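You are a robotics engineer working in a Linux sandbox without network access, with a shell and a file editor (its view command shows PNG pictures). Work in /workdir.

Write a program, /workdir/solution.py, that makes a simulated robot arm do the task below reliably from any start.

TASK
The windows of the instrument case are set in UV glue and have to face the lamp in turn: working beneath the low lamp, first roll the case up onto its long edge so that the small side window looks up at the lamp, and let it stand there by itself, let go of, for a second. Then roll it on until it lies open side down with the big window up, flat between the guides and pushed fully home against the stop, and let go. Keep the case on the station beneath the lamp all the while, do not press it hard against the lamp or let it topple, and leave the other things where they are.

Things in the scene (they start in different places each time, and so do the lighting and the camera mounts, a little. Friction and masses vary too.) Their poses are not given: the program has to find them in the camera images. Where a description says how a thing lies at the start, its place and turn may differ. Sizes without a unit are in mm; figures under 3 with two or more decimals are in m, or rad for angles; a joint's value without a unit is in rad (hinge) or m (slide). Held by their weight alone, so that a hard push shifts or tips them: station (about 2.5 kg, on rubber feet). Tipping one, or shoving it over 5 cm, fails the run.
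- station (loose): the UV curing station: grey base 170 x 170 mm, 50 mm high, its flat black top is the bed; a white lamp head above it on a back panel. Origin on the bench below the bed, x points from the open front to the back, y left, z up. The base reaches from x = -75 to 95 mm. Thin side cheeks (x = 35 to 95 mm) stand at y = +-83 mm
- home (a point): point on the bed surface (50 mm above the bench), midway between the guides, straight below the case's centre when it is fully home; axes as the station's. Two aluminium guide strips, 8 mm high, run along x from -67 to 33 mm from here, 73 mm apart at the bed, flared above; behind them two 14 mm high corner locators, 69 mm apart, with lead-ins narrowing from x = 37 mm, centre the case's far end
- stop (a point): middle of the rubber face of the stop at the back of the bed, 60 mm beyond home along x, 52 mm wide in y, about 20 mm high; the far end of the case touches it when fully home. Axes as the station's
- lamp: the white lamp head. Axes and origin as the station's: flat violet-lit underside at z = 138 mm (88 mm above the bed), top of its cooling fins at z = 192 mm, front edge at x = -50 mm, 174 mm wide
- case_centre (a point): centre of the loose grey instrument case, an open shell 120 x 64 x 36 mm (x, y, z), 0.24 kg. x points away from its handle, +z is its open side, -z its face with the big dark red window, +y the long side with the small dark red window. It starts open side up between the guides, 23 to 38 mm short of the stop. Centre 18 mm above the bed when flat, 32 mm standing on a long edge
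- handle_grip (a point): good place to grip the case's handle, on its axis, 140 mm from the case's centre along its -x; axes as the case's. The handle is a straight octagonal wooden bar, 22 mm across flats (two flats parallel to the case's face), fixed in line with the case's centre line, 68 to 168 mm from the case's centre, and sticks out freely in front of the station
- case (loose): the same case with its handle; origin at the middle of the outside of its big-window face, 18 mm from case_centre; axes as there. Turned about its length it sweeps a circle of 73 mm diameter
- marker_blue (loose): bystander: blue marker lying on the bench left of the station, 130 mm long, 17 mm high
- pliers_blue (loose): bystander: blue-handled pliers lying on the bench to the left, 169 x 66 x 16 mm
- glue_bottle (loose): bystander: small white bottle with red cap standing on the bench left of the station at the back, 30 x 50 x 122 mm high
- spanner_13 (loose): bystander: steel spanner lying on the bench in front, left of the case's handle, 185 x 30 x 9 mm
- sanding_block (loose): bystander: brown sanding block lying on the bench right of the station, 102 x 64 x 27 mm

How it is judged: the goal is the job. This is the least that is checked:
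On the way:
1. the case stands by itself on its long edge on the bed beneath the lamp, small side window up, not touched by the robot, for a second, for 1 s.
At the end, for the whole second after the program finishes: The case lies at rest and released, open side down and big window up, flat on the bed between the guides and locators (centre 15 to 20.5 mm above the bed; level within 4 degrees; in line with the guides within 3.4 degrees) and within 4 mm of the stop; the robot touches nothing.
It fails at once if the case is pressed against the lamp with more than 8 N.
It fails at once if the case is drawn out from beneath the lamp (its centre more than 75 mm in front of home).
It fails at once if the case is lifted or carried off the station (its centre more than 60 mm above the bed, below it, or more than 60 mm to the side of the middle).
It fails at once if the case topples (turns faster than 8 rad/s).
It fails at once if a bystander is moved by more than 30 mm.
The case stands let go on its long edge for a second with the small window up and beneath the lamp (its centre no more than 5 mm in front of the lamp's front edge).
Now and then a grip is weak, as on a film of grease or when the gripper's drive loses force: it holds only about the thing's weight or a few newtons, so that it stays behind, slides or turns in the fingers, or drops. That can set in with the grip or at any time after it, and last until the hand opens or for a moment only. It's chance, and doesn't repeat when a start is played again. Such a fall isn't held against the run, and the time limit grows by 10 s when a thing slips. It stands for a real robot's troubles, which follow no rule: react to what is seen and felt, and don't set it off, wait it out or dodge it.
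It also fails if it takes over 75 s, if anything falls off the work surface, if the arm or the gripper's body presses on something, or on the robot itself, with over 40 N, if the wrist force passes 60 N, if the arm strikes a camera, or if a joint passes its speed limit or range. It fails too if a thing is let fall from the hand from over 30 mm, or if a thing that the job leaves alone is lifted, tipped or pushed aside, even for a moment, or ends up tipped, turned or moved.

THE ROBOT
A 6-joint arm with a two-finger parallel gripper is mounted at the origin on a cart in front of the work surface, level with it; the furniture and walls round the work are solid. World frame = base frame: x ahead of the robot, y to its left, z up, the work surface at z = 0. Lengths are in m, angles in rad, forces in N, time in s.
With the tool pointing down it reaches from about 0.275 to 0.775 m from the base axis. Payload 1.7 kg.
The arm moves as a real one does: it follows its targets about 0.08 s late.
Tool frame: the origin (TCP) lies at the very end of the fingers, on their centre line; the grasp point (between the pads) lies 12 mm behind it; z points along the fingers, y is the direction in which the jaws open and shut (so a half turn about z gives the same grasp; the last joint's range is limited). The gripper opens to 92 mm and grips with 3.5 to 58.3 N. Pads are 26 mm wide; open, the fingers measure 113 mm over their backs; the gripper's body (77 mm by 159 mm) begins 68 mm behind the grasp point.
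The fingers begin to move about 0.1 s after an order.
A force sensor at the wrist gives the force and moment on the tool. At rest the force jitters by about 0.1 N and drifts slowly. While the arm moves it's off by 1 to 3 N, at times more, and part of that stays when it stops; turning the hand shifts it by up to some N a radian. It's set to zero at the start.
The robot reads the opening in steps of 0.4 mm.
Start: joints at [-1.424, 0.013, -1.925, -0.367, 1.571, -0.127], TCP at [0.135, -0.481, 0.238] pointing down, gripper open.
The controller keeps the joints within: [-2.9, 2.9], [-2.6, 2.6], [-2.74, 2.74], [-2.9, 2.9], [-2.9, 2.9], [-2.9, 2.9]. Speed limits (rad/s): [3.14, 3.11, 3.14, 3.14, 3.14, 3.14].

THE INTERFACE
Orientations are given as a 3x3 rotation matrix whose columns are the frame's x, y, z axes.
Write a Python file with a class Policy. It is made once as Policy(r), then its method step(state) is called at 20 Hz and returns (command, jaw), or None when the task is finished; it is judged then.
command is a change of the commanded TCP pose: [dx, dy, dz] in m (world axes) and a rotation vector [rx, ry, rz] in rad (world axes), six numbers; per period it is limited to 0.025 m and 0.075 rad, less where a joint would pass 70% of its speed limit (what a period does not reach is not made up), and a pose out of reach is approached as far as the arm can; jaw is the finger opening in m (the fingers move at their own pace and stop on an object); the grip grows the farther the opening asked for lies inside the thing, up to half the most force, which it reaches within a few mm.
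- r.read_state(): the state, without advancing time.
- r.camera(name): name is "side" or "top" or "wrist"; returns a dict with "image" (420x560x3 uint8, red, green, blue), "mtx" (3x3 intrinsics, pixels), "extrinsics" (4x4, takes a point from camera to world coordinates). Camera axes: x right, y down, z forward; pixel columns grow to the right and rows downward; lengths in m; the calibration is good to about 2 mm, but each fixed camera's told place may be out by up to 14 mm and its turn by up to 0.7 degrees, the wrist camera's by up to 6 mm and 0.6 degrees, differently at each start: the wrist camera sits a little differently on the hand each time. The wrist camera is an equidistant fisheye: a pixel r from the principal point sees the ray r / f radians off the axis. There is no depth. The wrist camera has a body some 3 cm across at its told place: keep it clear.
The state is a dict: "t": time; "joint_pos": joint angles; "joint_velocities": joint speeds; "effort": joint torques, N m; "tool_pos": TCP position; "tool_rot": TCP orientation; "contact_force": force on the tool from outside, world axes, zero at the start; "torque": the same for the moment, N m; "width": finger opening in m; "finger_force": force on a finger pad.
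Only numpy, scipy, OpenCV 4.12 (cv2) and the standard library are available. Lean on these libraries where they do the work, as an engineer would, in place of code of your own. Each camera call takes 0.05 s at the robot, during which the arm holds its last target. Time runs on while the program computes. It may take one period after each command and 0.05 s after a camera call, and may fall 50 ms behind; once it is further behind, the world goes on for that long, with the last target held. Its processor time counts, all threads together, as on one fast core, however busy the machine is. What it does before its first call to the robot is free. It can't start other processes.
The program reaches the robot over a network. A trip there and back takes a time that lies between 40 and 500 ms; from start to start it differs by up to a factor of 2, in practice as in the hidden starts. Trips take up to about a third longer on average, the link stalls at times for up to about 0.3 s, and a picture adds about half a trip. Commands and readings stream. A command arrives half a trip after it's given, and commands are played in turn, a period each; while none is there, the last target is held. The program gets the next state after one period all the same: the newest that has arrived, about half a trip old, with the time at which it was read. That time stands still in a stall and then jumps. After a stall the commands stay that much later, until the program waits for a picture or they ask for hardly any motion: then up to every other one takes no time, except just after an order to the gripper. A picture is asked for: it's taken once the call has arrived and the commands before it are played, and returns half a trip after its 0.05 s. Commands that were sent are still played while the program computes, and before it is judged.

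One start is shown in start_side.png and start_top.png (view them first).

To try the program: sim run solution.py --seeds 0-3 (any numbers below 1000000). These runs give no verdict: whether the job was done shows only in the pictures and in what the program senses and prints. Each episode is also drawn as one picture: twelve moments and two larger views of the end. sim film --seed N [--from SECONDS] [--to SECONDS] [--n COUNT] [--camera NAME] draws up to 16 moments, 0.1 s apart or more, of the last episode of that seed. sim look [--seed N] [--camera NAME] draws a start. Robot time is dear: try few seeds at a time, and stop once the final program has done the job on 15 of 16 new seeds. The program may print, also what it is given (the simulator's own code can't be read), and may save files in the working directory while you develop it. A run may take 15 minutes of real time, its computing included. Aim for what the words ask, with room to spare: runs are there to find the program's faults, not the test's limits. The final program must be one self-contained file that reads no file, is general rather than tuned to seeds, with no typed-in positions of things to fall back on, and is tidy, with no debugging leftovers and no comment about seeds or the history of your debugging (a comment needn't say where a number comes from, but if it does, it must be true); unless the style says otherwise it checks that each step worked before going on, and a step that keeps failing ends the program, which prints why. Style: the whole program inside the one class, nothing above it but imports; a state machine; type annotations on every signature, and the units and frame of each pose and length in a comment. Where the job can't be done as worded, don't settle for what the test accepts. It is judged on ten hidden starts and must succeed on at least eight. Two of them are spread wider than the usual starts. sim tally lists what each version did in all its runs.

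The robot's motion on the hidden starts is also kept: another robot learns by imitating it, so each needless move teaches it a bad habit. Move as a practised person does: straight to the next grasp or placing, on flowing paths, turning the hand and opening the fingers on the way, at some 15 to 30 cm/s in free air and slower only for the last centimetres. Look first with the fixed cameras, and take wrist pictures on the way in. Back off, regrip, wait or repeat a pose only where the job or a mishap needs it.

View /workdir/start_side.png

View /workdir/start_top.png

```bash
cd /workdir; ls -la; sim --help; sim run --help; sim look --help; sim film --help; nproc; python3 -V
```

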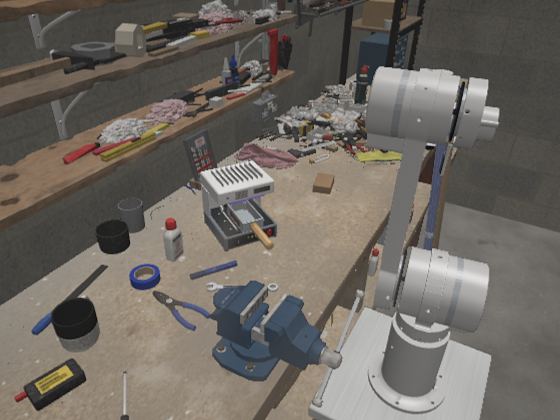

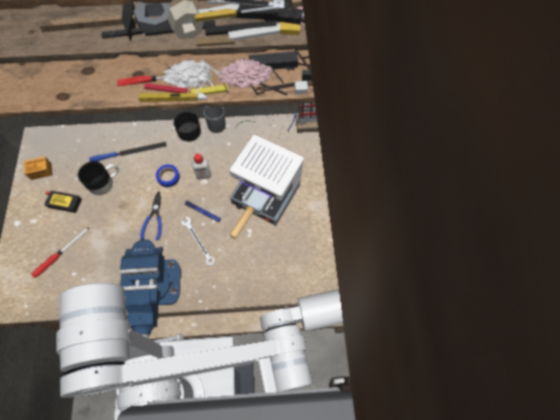

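```text
total 592
drwxr-xr-x  3 agent agent   4096 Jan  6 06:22 .
drwxr-xr-x 23 root  root    4096 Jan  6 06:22 ..
drwxr-xr-x  2 agent agent   4096 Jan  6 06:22 pics
-rw-r--r--  1 agent agent 331695 Jan  1  1970 start_side.png
-rw-r--r--  1 agent agent 261658 Jan  1  1970 start_top.png
usage: sim [-h] {run,look,film,tally} ...

positional arguments:
  {run,look,film,tally}

options:
  -h, --help            show this help message and exit
usage: sim run [-h] [--seeds SEEDS] [--film] program

positional arguments:
  program

options:
  -h, --help     show this help message and exit
  --seeds SEEDS
  --film
usage: sim look [-h] [--seed SEED] [--camera CAMERA]

options:
  -h, --help       show this help message and exit
  --seed SEED
  --camera CAMERA
usage: sim film [-h] [--seed SEED] [--from START] [--to STOP] [--n N]
                [--camera CAMERA]

options:
  -h, --help       show this help message and exit
  --seed SEED
  --from START
  --to STOP
  --n N
  --camera CAMERA
4
Python 3.13.15
```

```bash
cd /workdir; ls pics; for s in 0 1 2; do sim look --seed $s; done; sim look --seed 0 --camera wrist; ls pics; sim tally; python3 -c "import cv2,scipy,numpy;print(cv2.__version__,scipy.__version__,numpy.__version__)"; pip list 2>/dev/null
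```

```text
picture: /workdir/pics/look_1.png
picture: /workdir/pics/look_2.png
picture: /workdir/pics/look_3.png
picture: /workdir/pics/look_4.png
look_1.png
look_2.png
look_3.png
look_4.png
no runs yet
4.12.0 1.16.1 2.3.5
```

View /workdir/pics/look_1.png

View /workdir/pics/look_2.png

View /workdir/pics/look_3.png

View /workdir/pics/look_4.png

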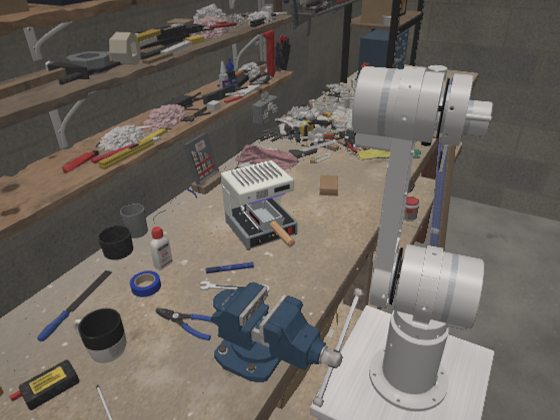

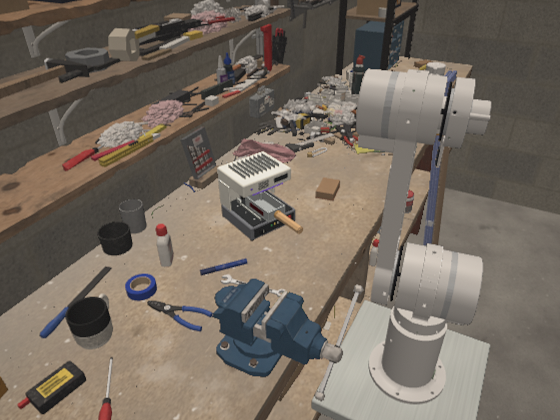

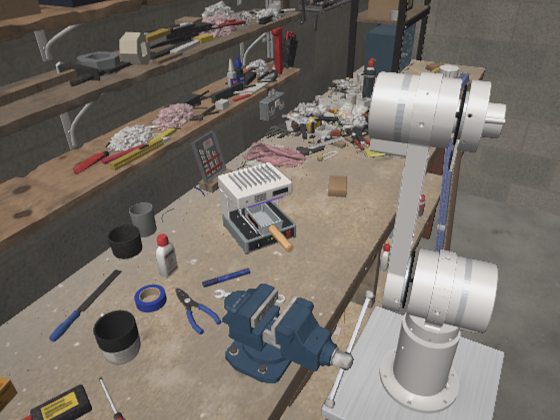

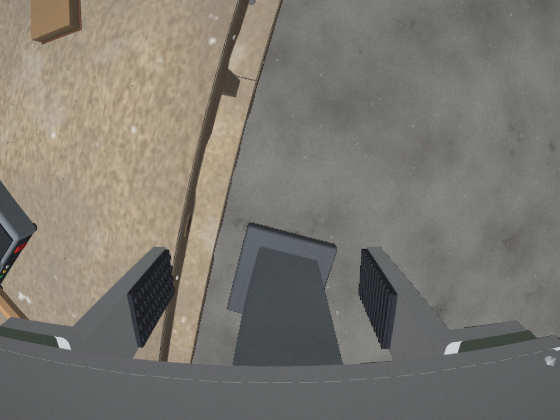

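```bash
mkdir -p /workdir/dev/d0; cd /workdir; cat > dev/probe0.py <<'E'
import numpy as np, pickle, time, os
class Policy:
    def __init__(s,r):
        s.r=r
        d={'state':r.read_state()}
        for n in ('side','top','wrist'):
            d[n]=r.camera(n); print(n,r.read_state()['t'])
        k=len(os.listdir('/workdir/dev/d0'))
        pickle.dump(d,open('/workdir/dev/d0/%d.pkl'%time.time_ns(),'wb'))
        np.set_printoptions(precision=4,suppress=True)
        st=d['state'];T=np.eye(4);T[:3,:3]=st['tool_rot'];T[:3,3]=st['tool_pos']
        print(st)
        for n in ('side','top','wrist'): print(n,d[n]['mtx'],d[n]['extrinsics'],d[n].keys())
        print(np.linalg.inv(T)@d['wrist']['extrinsics'])
    def step(s,st): return None
E
time sim run dev/probe0.py --seeds 0-1; ls dev/d0
```

```text
seed 0: ran (1.75 s)
  peaks (forces smoothed over 0.04 s; joint_speed as a share of its limit): {'wrist_N': 0.03, 'joint_speed': 0.0}
  printed:
    side 0.1167
    top 0.2667
    wrist 0.4167
    {'t': 0.0, 'joint_pos': array([-1.4238,  0.0133, -1.926 , -0.3672,  1.5708, -0.1269]), 'joint_velocities': array([ 0.0012, -0.0005, -0.0023, -0.    , -0.0012,  0.    ]), 'effort': array([  0.0036, -17.3091,  15.516 ,  -3.1743,  -0.0005,   0.0019]), 'tool_pos': array([ 0.1352, -0.4811,  0.238 ]), 'tool_rot': array([[ 0.2704, -0.9627, -0.0002],
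           [-0.9627, -0.2704,  0.0012],
           [-0.0012, -0.0002, -1.    ]]), 'contact_force': array([0., 0., 0.]), 'torque': array([-0.    , -0.0006,  0.0004]), 'finger_force': 0.0, 'width': 0.092015}
    side [[448.8889   0.     279.7187]
     [  0.     448.8889 212.0106]
     [  0.       0.       1.    ]] [[-0.8725 -0.2626  0.4119 -0.0676]
     [-0.4884  0.4853 -0.7252  0.6481]
     [-0.0095 -0.8339 -0.5518  0.7933]
     [ 0.      0.      0.      1.    ]] dict_keys(['image', 'mtx', 'extrinsics'])
    top [[431.8403   0.     278.1561]
     [  0.     431.8403 206.9161]
     [  0.       0.       1.    ]] [[-0.0703 -0.9153  0.3967 -0.0156]
     [-0.9975  0.0637 -0.0297 -0.2552]
     [ 0.0019 -0.3978 -0.9175  1.2787]
     [ 0.      0.      0.      1.    ]] dict_keys(['image', 'mtx', 'extrinsics'])
    wrist [[360.2581   0.     283.3018]
     [  0.     360.2581 210.0011]
     [  0.       0.       1.    ]] [[-0.9627 -0.2628 -0.0647  0.1436]
     [-0.2706  0.9339  0.2334 -0.5482]
     [-0.0009  0.2423 -0.9702  0.3996]
     [ 0.      0.      0.      1.    ]] dict_keys(['image', 'mtx', 'extrinsics'])
    [[ 0.0002 -0.9705 -0.2411  0.0667]
     [ 1.      0.0004 -0.0007  0.0099]
     [ 0.0007 -0.2411  0.9705 -0.1617]
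     [ 0.      0.      0.      1.    ]]
seed 1: ran (1.66 s)
  peaks (forces smoothed over 0.04 s; joint_speed as a share of its limit): {'wrist_N': 0.03, 'joint_speed': 0.0}
  printed:
    side 0.0917
    top 0.2167
    wrist 0.3333
    {'t': 0.0, 'joint_pos': array([-1.4238,  0.0133, -1.926 , -0.3672,  1.5708, -0.1268]), 'joint_velocities': array([-0.0001,  0.0004, -0.0021,  0.0007,  0.0025,  0.0017]), 'effort': array([  0.0046, -17.3152,  15.5183,  -3.1736,   0.0046,   0.0044]), 'tool_pos': array([ 0.1352, -0.4811,  0.238 ]), 'tool_rot': array([[ 0.2704, -0.9628, -0.0002],
           [-0.9628, -0.2704,  0.0013],
           [-0.0013, -0.0002, -1.    ]]), 'contact_force': array([0., 0., 0.]), 'torque': array([0.0068, 0.0045, 0.0026]), 'finger_force': 0.0, 'width': 0.092015}
    side [[448.8889   0.     279.7187]
     [  0.     448.8889 212.0106]
     [  0.       0.       1.    ]] [[-0.8826 -0.2626  0.39   -0.0498]
     [-0.4702  0.4986 -0.7282  0.6523]
     [-0.0032 -0.8261 -0.5636  0.8175]
     [ 0.      0.      0.      1.    ]] dict_keys(['image', 'mtx', 'extrinsics'])
    top [[431.8403   0.     278.1561]
     [  0.     431.8403 206.9161]
     [  0.       0.       1.    ]] [[-0.1115 -0.9199  0.3759 -0.0257]
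     [-0.9936  0.1092 -0.0275 -0.2629]
     [-0.0157 -0.3765 -0.9263  1.2679]
     [ 0.      0.      0.      1.    ]] dict_keys(['image', 'mtx', 'extrinsics'])
    wrist [[360.2581   0.     283.3018]
     [  0.     360.2581 210.0011]
     [  0.       0.       1.    ]] [[-0.9627 -0.2628 -0.0647  0.1436]
     [-0.2706  0.9339  0.2336 -0.5482]
     [-0.0009  0.2424 -0.9702  0.3995]
     [ 0.      0.      0.      1.    ]] dict_keys(['image', 'mtx', 'extrinsics'])
    [[ 0.0003 -0.9705 -0.2412  0.0667]
     [ 1.      0.0004 -0.0007  0.01  ]
     [ 0.0007 -0.2412  0.9705 -0.1616]
     [ 0.      0.      0.      1.    ]]
2 run
1799216727341309852.pkl
1799216727757315048.pkl

real	0m27.311s
user	0m0.129s
sys	0m0.030s
```

```bash
cd /workdir; cat > dev/v0.py <<'E'
import pickle,glob,cv2,numpy as np
rows=[]
def bp(c,uv,z):
    d=np.linalg.inv(c['mtx'])@[*uv,1];E=c['extrinsics'];d=E[:3,:3]@d;return E[:3,3]+d*(z-E[2,3])/d[2]
for f in sorted(glob.glob('dev/d0/*.pkl')):
    d=pickle.load(open(f,'rb'))
    a=d['side']['image'][140:280,190:330];b=d['top']['image'][120:260,200:340]
    rows.append(np.hstack([cv2.resize(x,None,fx=5,fy=5,interpolation=cv2.INTER_CUBIC) for x in (a,b)]))
    print(bp(d['side'],(290,241),.068),bp(d['side'],(255,177),.192))
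cv2.imwrite('pics/a.png',np.vstack(rows)[...,::-1])
E
python3 dev/v0.py; ls pics
```

View /workdir/pics/a.png

```text
[ 0.37874206 -0.20620896  0.068     ] [ 0.52562826 -0.27680051  0.192     ]
[ 0.38128994 -0.19588782  0.068     ] [ 0.52656496 -0.26224451  0.192     ]
a.png
look_1.png
look_2.png
look_3.png
look_4.png
```

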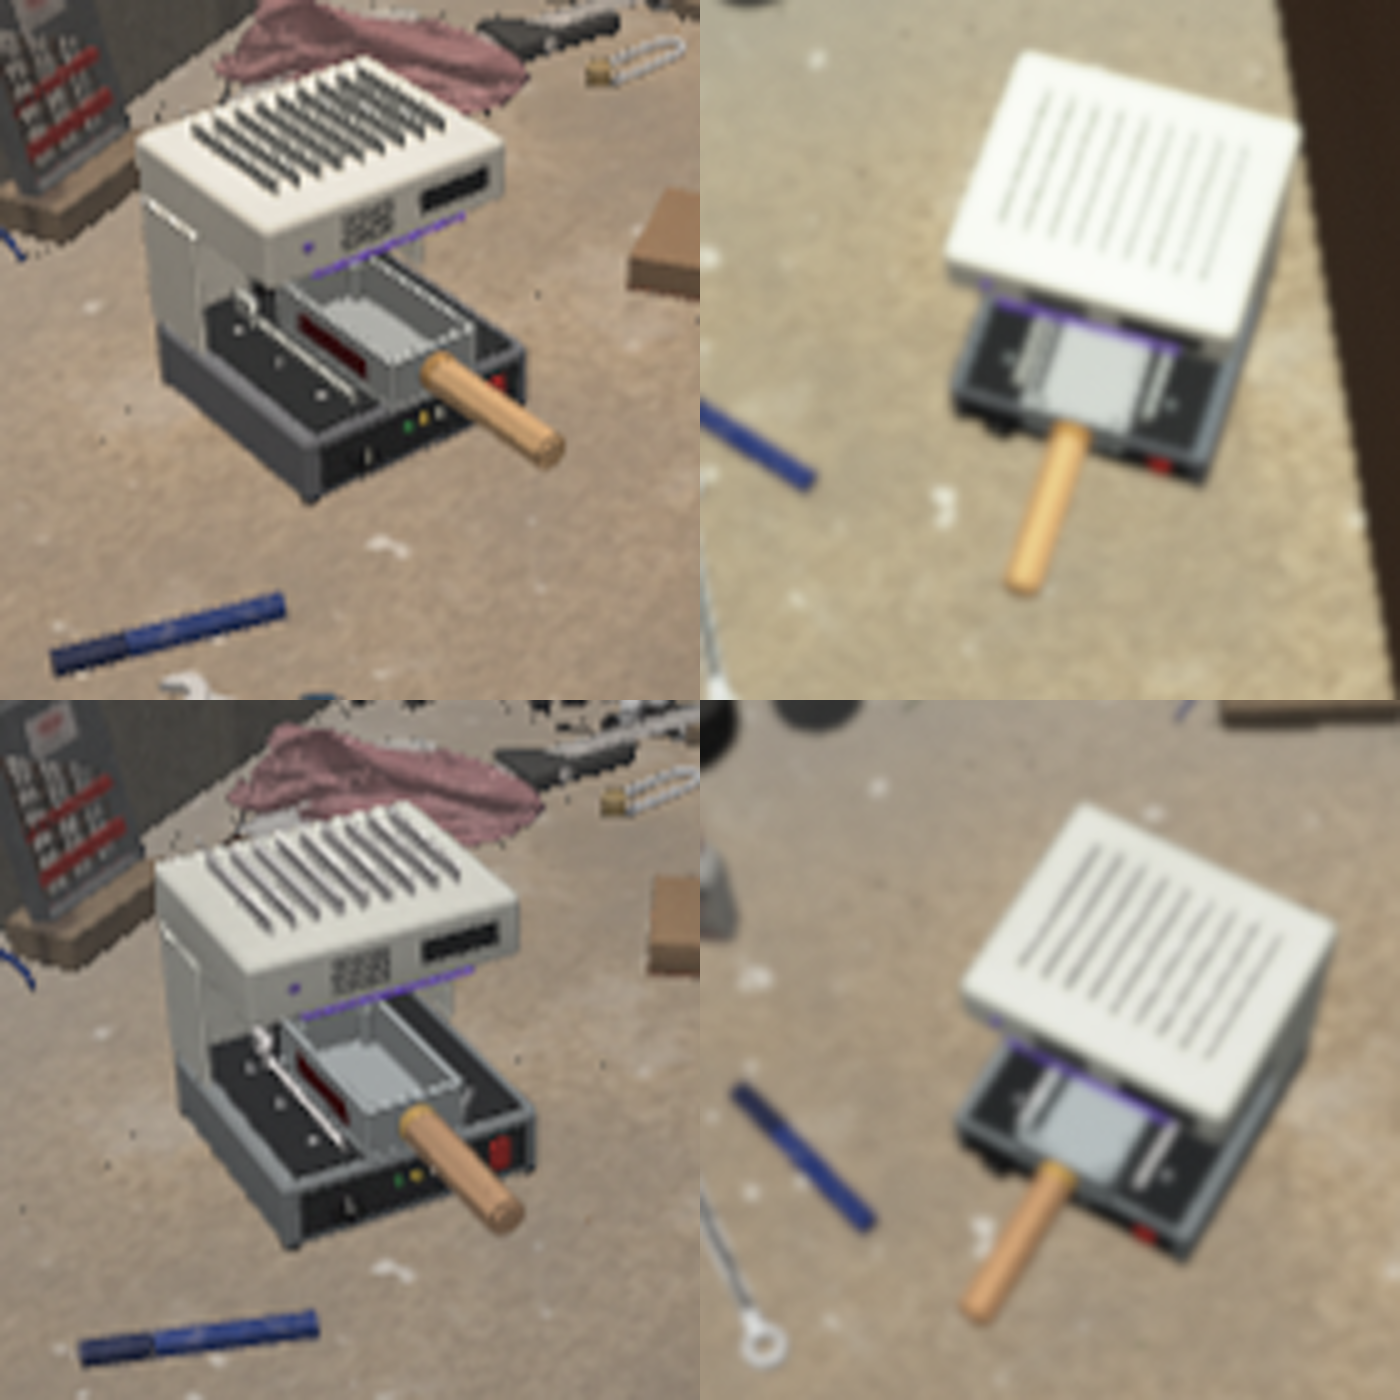

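```bash
mkdir -p /workdir/dev/d1; cd /workdir; cat > dev/probe1.py <<'E'
import numpy as np, pickle, time, os
from scipy.spatial.transform import Rotation as Rot
class Policy:
    def __init__(s,r):
        s.r=r; s.log=[]; s.pics=[]
        st=r.read_state(); s.p=st['tool_pos'].copy(); s.R=Rot.from_matrix(st['tool_rot']); s.jaw=.092
        for n in ('side','top','wrist'): s.pics.append((n,r.camera(n),r.read_state()))
        s.g=s.run()
    def move(s,p,R,T):
        p0,R0=s.p.copy(),s.R; rv=(R*R0.inv()).as_rotvec(); n=int(T*20)
        for i in range(1,n+1):
            u=i/n;u=u*u*(3-2*u)
            pn=p0+(p-p0)*u;Rn=Rot.from_rotvec(rv*u)*R0
            c=np.r_[pn-s.p,(Rn*s.R.inv()).as_rotvec()];s.p,s.R=pn,Rn
            yield c
        for i in range(8): yield np.zeros(6)
    def run(s):
        yaw=-0.5
        def pose(roll,pitch,back,up=0,dyaw=0):
            R=Rot.from_euler('z',yaw+dyaw)*Rot.from_euler('x',roll,degrees=True)*Rot.from_euler('y',-pitch,degrees=True)*Rot.from_euler('x',np.pi)
            return np.array([.385,-.205,.068+up])-R.apply([0,0,back]),R
        for a,T,j in [((0,20,.12,.03),2.5,.092),((0,35,.07,0),1.2,.092),((45,30,.10,0),1.8,.06),((45,30,.05,0),1,.06),((0,30,.06,0),1.5,.04),((-45,30,.06,0),1.5,.06),((-20,15,.09,0,.3),1.5,.092)]:
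            s.jaw=j
            yield from s.move(*pose(*a),T)
            s.pics.append(('wrist',s.r.camera('wrist'),s.r.read_state()))
            s.pics.append(('side',s.r.camera('side'),s.r.read_state()))
            print(s.st['t'],s.st['joint_pos'].round(2),(s.st['tool_pos']-s.p).round(5),s.st['contact_force'].round(2),s.st['torque'].round(3))
    def step(s,st):
        s.st=st; s.log.append((st,s.p.copy(),s.R.as_matrix()))
        c=next(s.g,None)
        if c is None:
            pickle.dump((s.log,s.pics),open('/workdir/dev/d1/%d.pkl'%time.time_ns(),'wb'));return None
        return c,s.jaw
E
time sim run dev/probe1.py --seeds 0; ls dev/d1 pics
```

```text
seed 0: stopped at 13.02 s: the arm or the gripper's body pressed on something with over 40 N (arm forearm on bench_vice_c18) (13.02 s)
  peaks (forces smoothed over 0.04 s; joint_speed as a share of its limit): {'wrist_N': 0.99, 'joint_speed': 0.58}
  printed:
    3.3167 [-0.69 -0.39 -2.64 -1.03  1.63 -0.17] [ 5.0e-05 -2.1e-04  7.2e-04] [-0.56 -0.22 -0.51] [0.122 0.226 0.   ]
    5.2167 [-0.7   0.67 -2.72 -2.42  1.68 -0.17] [ 0.01894 -0.0091   0.00421] [-0.48 -0.63 -0.36] [ 0.177  0.347 -0.014]
    7.7167 [-1.25  0.09 -2.64 -1.06  2.47 -0.57] [ 0.02374 -0.01291  0.00321] [-0.26  0.2  -0.1 ] [-0.189  0.481  0.005]
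    9.4167 [-1.14  0.47 -2.61 -1.56  2.48 -0.39] [ 0.02377 -0.01249  0.00204] [-0.66 -0.05  0.15] [-0.2    0.477  0.009]
    11.6083 [-0.68  0.52 -2.67 -2.12  1.66 -0.16] [ 0.02413 -0.01246  0.00314] [-0.9  -0.25 -0.53] [ 0.165  0.314 -0.009]
seed 0 drawn, picture: /workdir/pics/film_3_0.png
1 run
dev/d1:

pics:
a.png
film_3_0.png
look_1.png
look_2.png
look_3.png
look_4.png

real	1m47.782s
user	0m0.097s
sys	0m0.049s
```

View /workdir/pics/film_3_0.png

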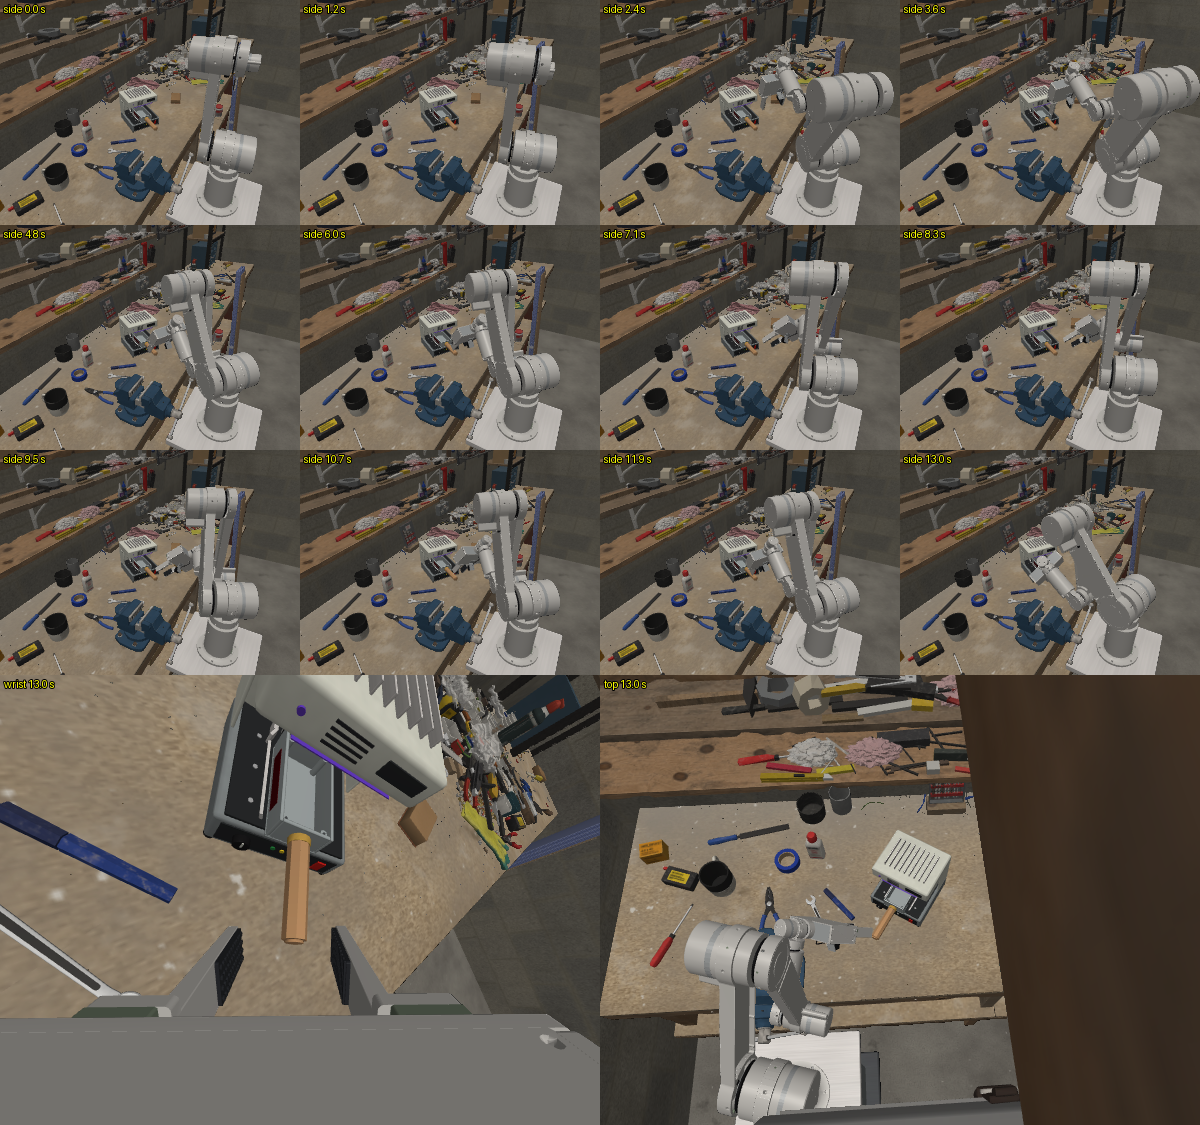

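```bash
cd /workdir; cat > dev/kin0.py <<'E'
import numpy as np
from scipy.spatial.transform import Rotation as Rot
from scipy.optimize import least_squares
yaw=-.5
def pose(roll,pitch,back,up=0,dyaw=0):
    R=Rot.from_euler('z',yaw+dyaw)*Rot.from_euler('x',roll,degrees=True)*Rot.from_euler('y',-pitch,degrees=True)*Rot.from_euler('x',np.pi)
    return np.array([.385,-.205,.068+up])-R.apply([0,0,back]),R
D=[([-1.4238,0.0133,-1.926,-0.3672,1.5708,-0.1269],np.array([0.1352,-0.4811,0.238]))]
for a,q,e in [((0,20,.12,.03),[-0.69,-0.39,-2.64,-1.03,1.63,-0.17],[0,0,.0007]),((0,35,.07),[-0.7,0.67,-2.72,-2.42,1.68,-0.17],[0.01894,-0.0091,0.00421]),((45,30,.1),[-1.25,0.09,-2.64,-1.06,2.47,-0.57],[0.02374,-0.01291,0.00321]),((45,30,.05),[-1.14,0.47,-2.61,-1.56,2.48,-0.39],[0.02377,-0.01249,0.00204]),((0,30,.06),[-0.68,0.52,-2.67,-2.12,1.66,-0.16],[0.02413,-0.01246,0.00314])]:
    D.append((q,pose(*a)[0]+e))
def fk(q,P):
    d1,a2,a3,d4,d5,L=P
    u=lambda a:np.array([np.sin(a),0,np.cos(a)])
    t=q[1]-q[2]+q[3]
    p=np.array([0,d4,d1])+a2*u(q[1])+a3*u(q[1]-q[2])+d5*u(t)
    z=np.sin(q[4])*u(t+np.pi/2)-np.cos(q[4])*np.array([0,1,0])
    return Rot.from_euler('z',q[0]).apply(p+L*z)
r=least_squares(lambda P:np.concatenate([fk(q,P)-p for q,p in D]),[.2,.4,.4,.06,.1,.25]);print(r.x,r.fun.round(4))
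E
python3 dev/kin0.py
```

```text
[0.26091832 0.31643713 0.31428986 0.06394972 0.19846558 0.22496334] [ 0.0006  0.0002  0.0009 -0.0007 -0.0019  0.002   0.0014 -0.0012  0.0025
 -0.0012  0.0028 -0.0034  0.0009 -0.0011  0.0007 -0.0005  0.002  -0.0028]
```

```bash
cd /workdir; cat > dev/kin.py <<'E'
import numpy as np
from scipy.spatial.transform import Rotation as Rot
from scipy.optimize import least_squares
P0=[0.26091832,0.31643713,0.31428986,0.06394972,0.19846558,0.22496334]
def fk(q,P=P0):
    d1,a2,a3,d4,d5,L=P
    u=lambda a:np.array([np.sin(a),0,np.cos(a)])
    t=q[1]-q[2]+q[3]
    el=np.array([0,d4,d1])+a2*u(q[1]); j4=el+a3*u(q[1]-q[2]); j5=j4+d5*u(t)
    z=np.sin(q[4])*u(t+np.pi/2)-np.cos(q[4])*np.array([0,1,0])
    R=Rot.from_euler('z',q[0]); x0=u(t); x=Rot.from_rotvec(z*q[5]).apply(x0)
    return R.apply(j5+L*z),R.as_matrix()@np.c_[x,np.cross(z,x),z],R.apply([el,j4,j5])
def ik(p,R,q0=[-.6,.2,-2.4,-1,1.57,0]):
    def f(q):
        a,b,_=fk(q);return np.r_[a-p,.2*Rot.from_matrix(b@R.T).as_rotvec()]
    return least_squares(f,q0).x
def pose(g,yaw,roll,pitch,back):
    R=Rot.from_euler('z',yaw)*Rot.from_euler('x',roll,degrees=True)*Rot.from_euler('y',-pitch,degrees=True)*Rot.from_euler('x',np.pi)
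    return np.array(g)-R.apply([0,0,back]),R.as_matrix()
if __name__=='__main__':
    np.set_printoptions(precision=3,suppress=True)
    print(fk([-1.4238,0.0133,-1.926,-0.3672,1.5708,-0.1269]))
    for yaw in (-.25,-.5,-.75):
      for pitch in (-10,0,10):
        for roll in (-45,0,45):
            q=ik(*pose([.385,-.205,.068],yaw,roll,pitch,-.012));print(yaw,pitch,roll,q,fk(q)[2][1:].ravel())
E
python3 dev/kin.py; sed -i '/print/d' dev/probe0.py; sed -i 's/^            d\[n\]=r.camera(n).*//; s/^        for n in (.side.,.top.,.wrist.):$/        for n in ("side","top","wrist"): d[n]=r.camera(n)/' dev/probe0.py; cat dev/probe0.py;  sim run dev/probe0.py --seeds 2-13 | tail -3; ls dev/d0 | wc -l
```

```text
(array([ 0.136, -0.481,  0.239]), array([[ 0.27 , -0.963, -0.   ],
       [-0.963, -0.27 ,  0.001],
       [-0.001, -0.   , -1.   ]]), array([[ 0.064,  0.005,  0.577],
       [ 0.107, -0.285,  0.464],
       [ 0.136, -0.481,  0.464]]))
-0.25 -10 -45 [-0.291  0.456 -2.277 -0.957  0.791  0.115] [ 0.271 -0.015  0.257  0.458 -0.07   0.216]
-0.25 -10 0 [-0.607  0.282 -2.234 -0.782  1.51  -0.352] [ 0.26  -0.103  0.31   0.421 -0.214  0.278]
-0.25 -10 45 [-0.872  0.427 -1.875 -0.066  2.054 -0.865] [ 0.284 -0.238  0.339  0.384 -0.358  0.216]
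-0.25 0 -45 [-0.29   0.601 -2.399 -1.469  0.786 -0.056] [ 0.232 -0.002  0.211  0.422 -0.059  0.219]
-0.25 0 0 [-0.636  0.303 -2.382 -1.114  1.571 -0.386] [ 0.225 -0.087  0.281  0.385 -0.205  0.281]
-0.25 0 45 [-0.92   0.359 -2.051 -0.284  2.158 -0.842] [ 0.246 -0.217  0.323  0.348 -0.351  0.219]
-0.25 10 -45 [-0.299  0.845 -2.433 -1.997  0.814 -0.238] [ 0.204  0.004  0.16   0.386 -0.052  0.216]
-0.25 10 0 [-0.672  0.406 -2.497 -1.492  1.642 -0.416] [ 0.196 -0.074  0.246  0.349 -0.196  0.278]
-0.25 10 45 [-0.966  0.325 -2.221 -0.538  2.264 -0.804] [ 0.21  -0.192  0.3    0.312 -0.34   0.216]
-0.5 -10 -45 [-0.316  0.417 -2.105 -0.547  0.859  0.408] [ 0.315 -0.036  0.294  0.489 -0.093  0.216]
-0.5 -10 0 [-0.626  0.279 -2.229 -0.764  1.549 -0.124] [ 0.259 -0.108  0.312  0.417 -0.223  0.278]
-0.5 -10 45 [-0.924  0.364 -2.044 -0.269  2.169 -0.677] [ 0.246 -0.219  0.323  0.346 -0.353  0.216]
-0.5 0 -45 [-0.297  0.451 -2.278 -0.958  0.806  0.284] [ 0.271 -0.016  0.258  0.457 -0.073  0.219]
-0.5 0 0 [-0.636  0.303 -2.382 -1.114  1.571 -0.136] [ 0.225 -0.087  0.281  0.385 -0.205  0.281]
-0.5 0 45 [-0.962  0.322 -2.233 -0.564  2.256 -0.614] [ 0.209 -0.188  0.299  0.313 -0.337  0.219]
-0.5 10 -45 [-0.284  0.603 -2.395 -1.457  0.771  0.131] [ 0.233 -0.002  0.21   0.424 -0.057  0.216]
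-0.5 10 0 [-0.649  0.418 -2.499 -1.519  1.597 -0.147] [ 0.197 -0.069  0.244  0.353 -0.187  0.278]
-0.5 10 45 [-0.997  0.356 -2.405 -0.938  2.339 -0.527] [ 0.177 -0.156  0.266  0.281 -0.317  0.216]
-0.75 -10 -45 [-0.354  0.445 -1.929 -0.252  0.957  0.647] [ 0.355 -0.063  0.32   0.513 -0.122  0.216]
-0.75 -10 0 [-0.645  0.276 -2.233 -0.764  1.589  0.103] [ 0.256 -0.113  0.312  0.412 -0.23   0.278]
-0.75 -10 45 [-0.968  0.325 -2.23  -0.553  2.268 -0.449] [ 0.209 -0.19   0.299  0.311 -0.339  0.216]
-0.75 0 -45 [-0.321  0.413 -2.109 -0.558  0.872  0.574] [ 0.314 -0.037  0.295  0.488 -0.095  0.219]
-0.75 0 0 [-0.636  0.303 -2.382 -1.114  1.571  0.114] [ 0.225 -0.087  0.281  0.385 -0.205  0.281]
-0.75 0 45 [-0.992  0.357 -2.411 -0.962  2.327 -0.336] [ 0.177 -0.154  0.265  0.282 -0.315  0.219]
-0.75 10 -45 [-0.292  0.452 -2.27  -0.936  0.793  0.474] [ 0.273 -0.015  0.259  0.459 -0.071  0.216]
-0.75 10 0 [-0.626  0.421 -2.494 -1.517  1.549  0.122] [ 0.199 -0.065  0.244  0.358 -0.18   0.278]
-0.75 10 45 [-1.009  0.536 -2.54  -1.489  2.371 -0.194] [ 0.151 -0.12   0.219  0.257 -0.288  0.216]
import numpy as np, pickle, time, os
class Policy:
    def __init__(s,r):
        s.r=r
        d={'state':r.read_state()}
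        for n in ("side","top","wrist"): d[n]=r.camera(n)
        k=len(os.listdir('/workdir/dev/d0'))
        pickle.dump(d,open('/workdir/dev/d0/%d.pkl'%time.time_ns(),'wb'))
        st=d['state'];T=np.eye(4);T[:3,:3]=st['tool_rot'];T[:3,3]=st['tool_pos']
    def step(s,st): return None
seed 13: ran (1.79 s)
  peaks (forces smoothed over 0.04 s; joint_speed as a share of its limit): {'wrist_N': 0.03, 'joint_speed': 0.0}
12 run
14
```

```bash
cd /workdir; cat > dev/v0.py <<'E'
import pickle,glob,cv2,numpy as np
A=[];B=[]
fs=sorted(glob.glob('dev/d0/*.pkl'))
for f in fs[2:]:
    d=pickle.load(open(f,'rb'))
    A.append(cv2.resize(d['side']['image'][130:290,180:340],None,fx=2,fy=2,interpolation=cv2.INTER_CUBIC));B.append(cv2.resize(d['top']['image'][110:270,190:350],None,fx=2,fy=2,interpolation=cv2.INTER_CUBIC))
g=lambda A:np.vstack([np.hstack(A[i:i+6]) for i in (0,6)])
cv2.imwrite('pics/a.png',np.vstack([g(A),g(B)])[...,::-1])
d=pickle.load(open(fs[0],'rb'))
a=d['side']['image'][270:400,190:380];b=d['top']['image'][230:360,70:260]
cv2.imwrite('pics/b.png',np.hstack([cv2.resize(x,None,fx=5,fy=5,interpolation=cv2.INTER_CUBIC) for x in (a,b)])[...,::-1])
E
python3 dev/v0.py
```

View /workdir/pics/a.png

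View /workdir/pics/b.png

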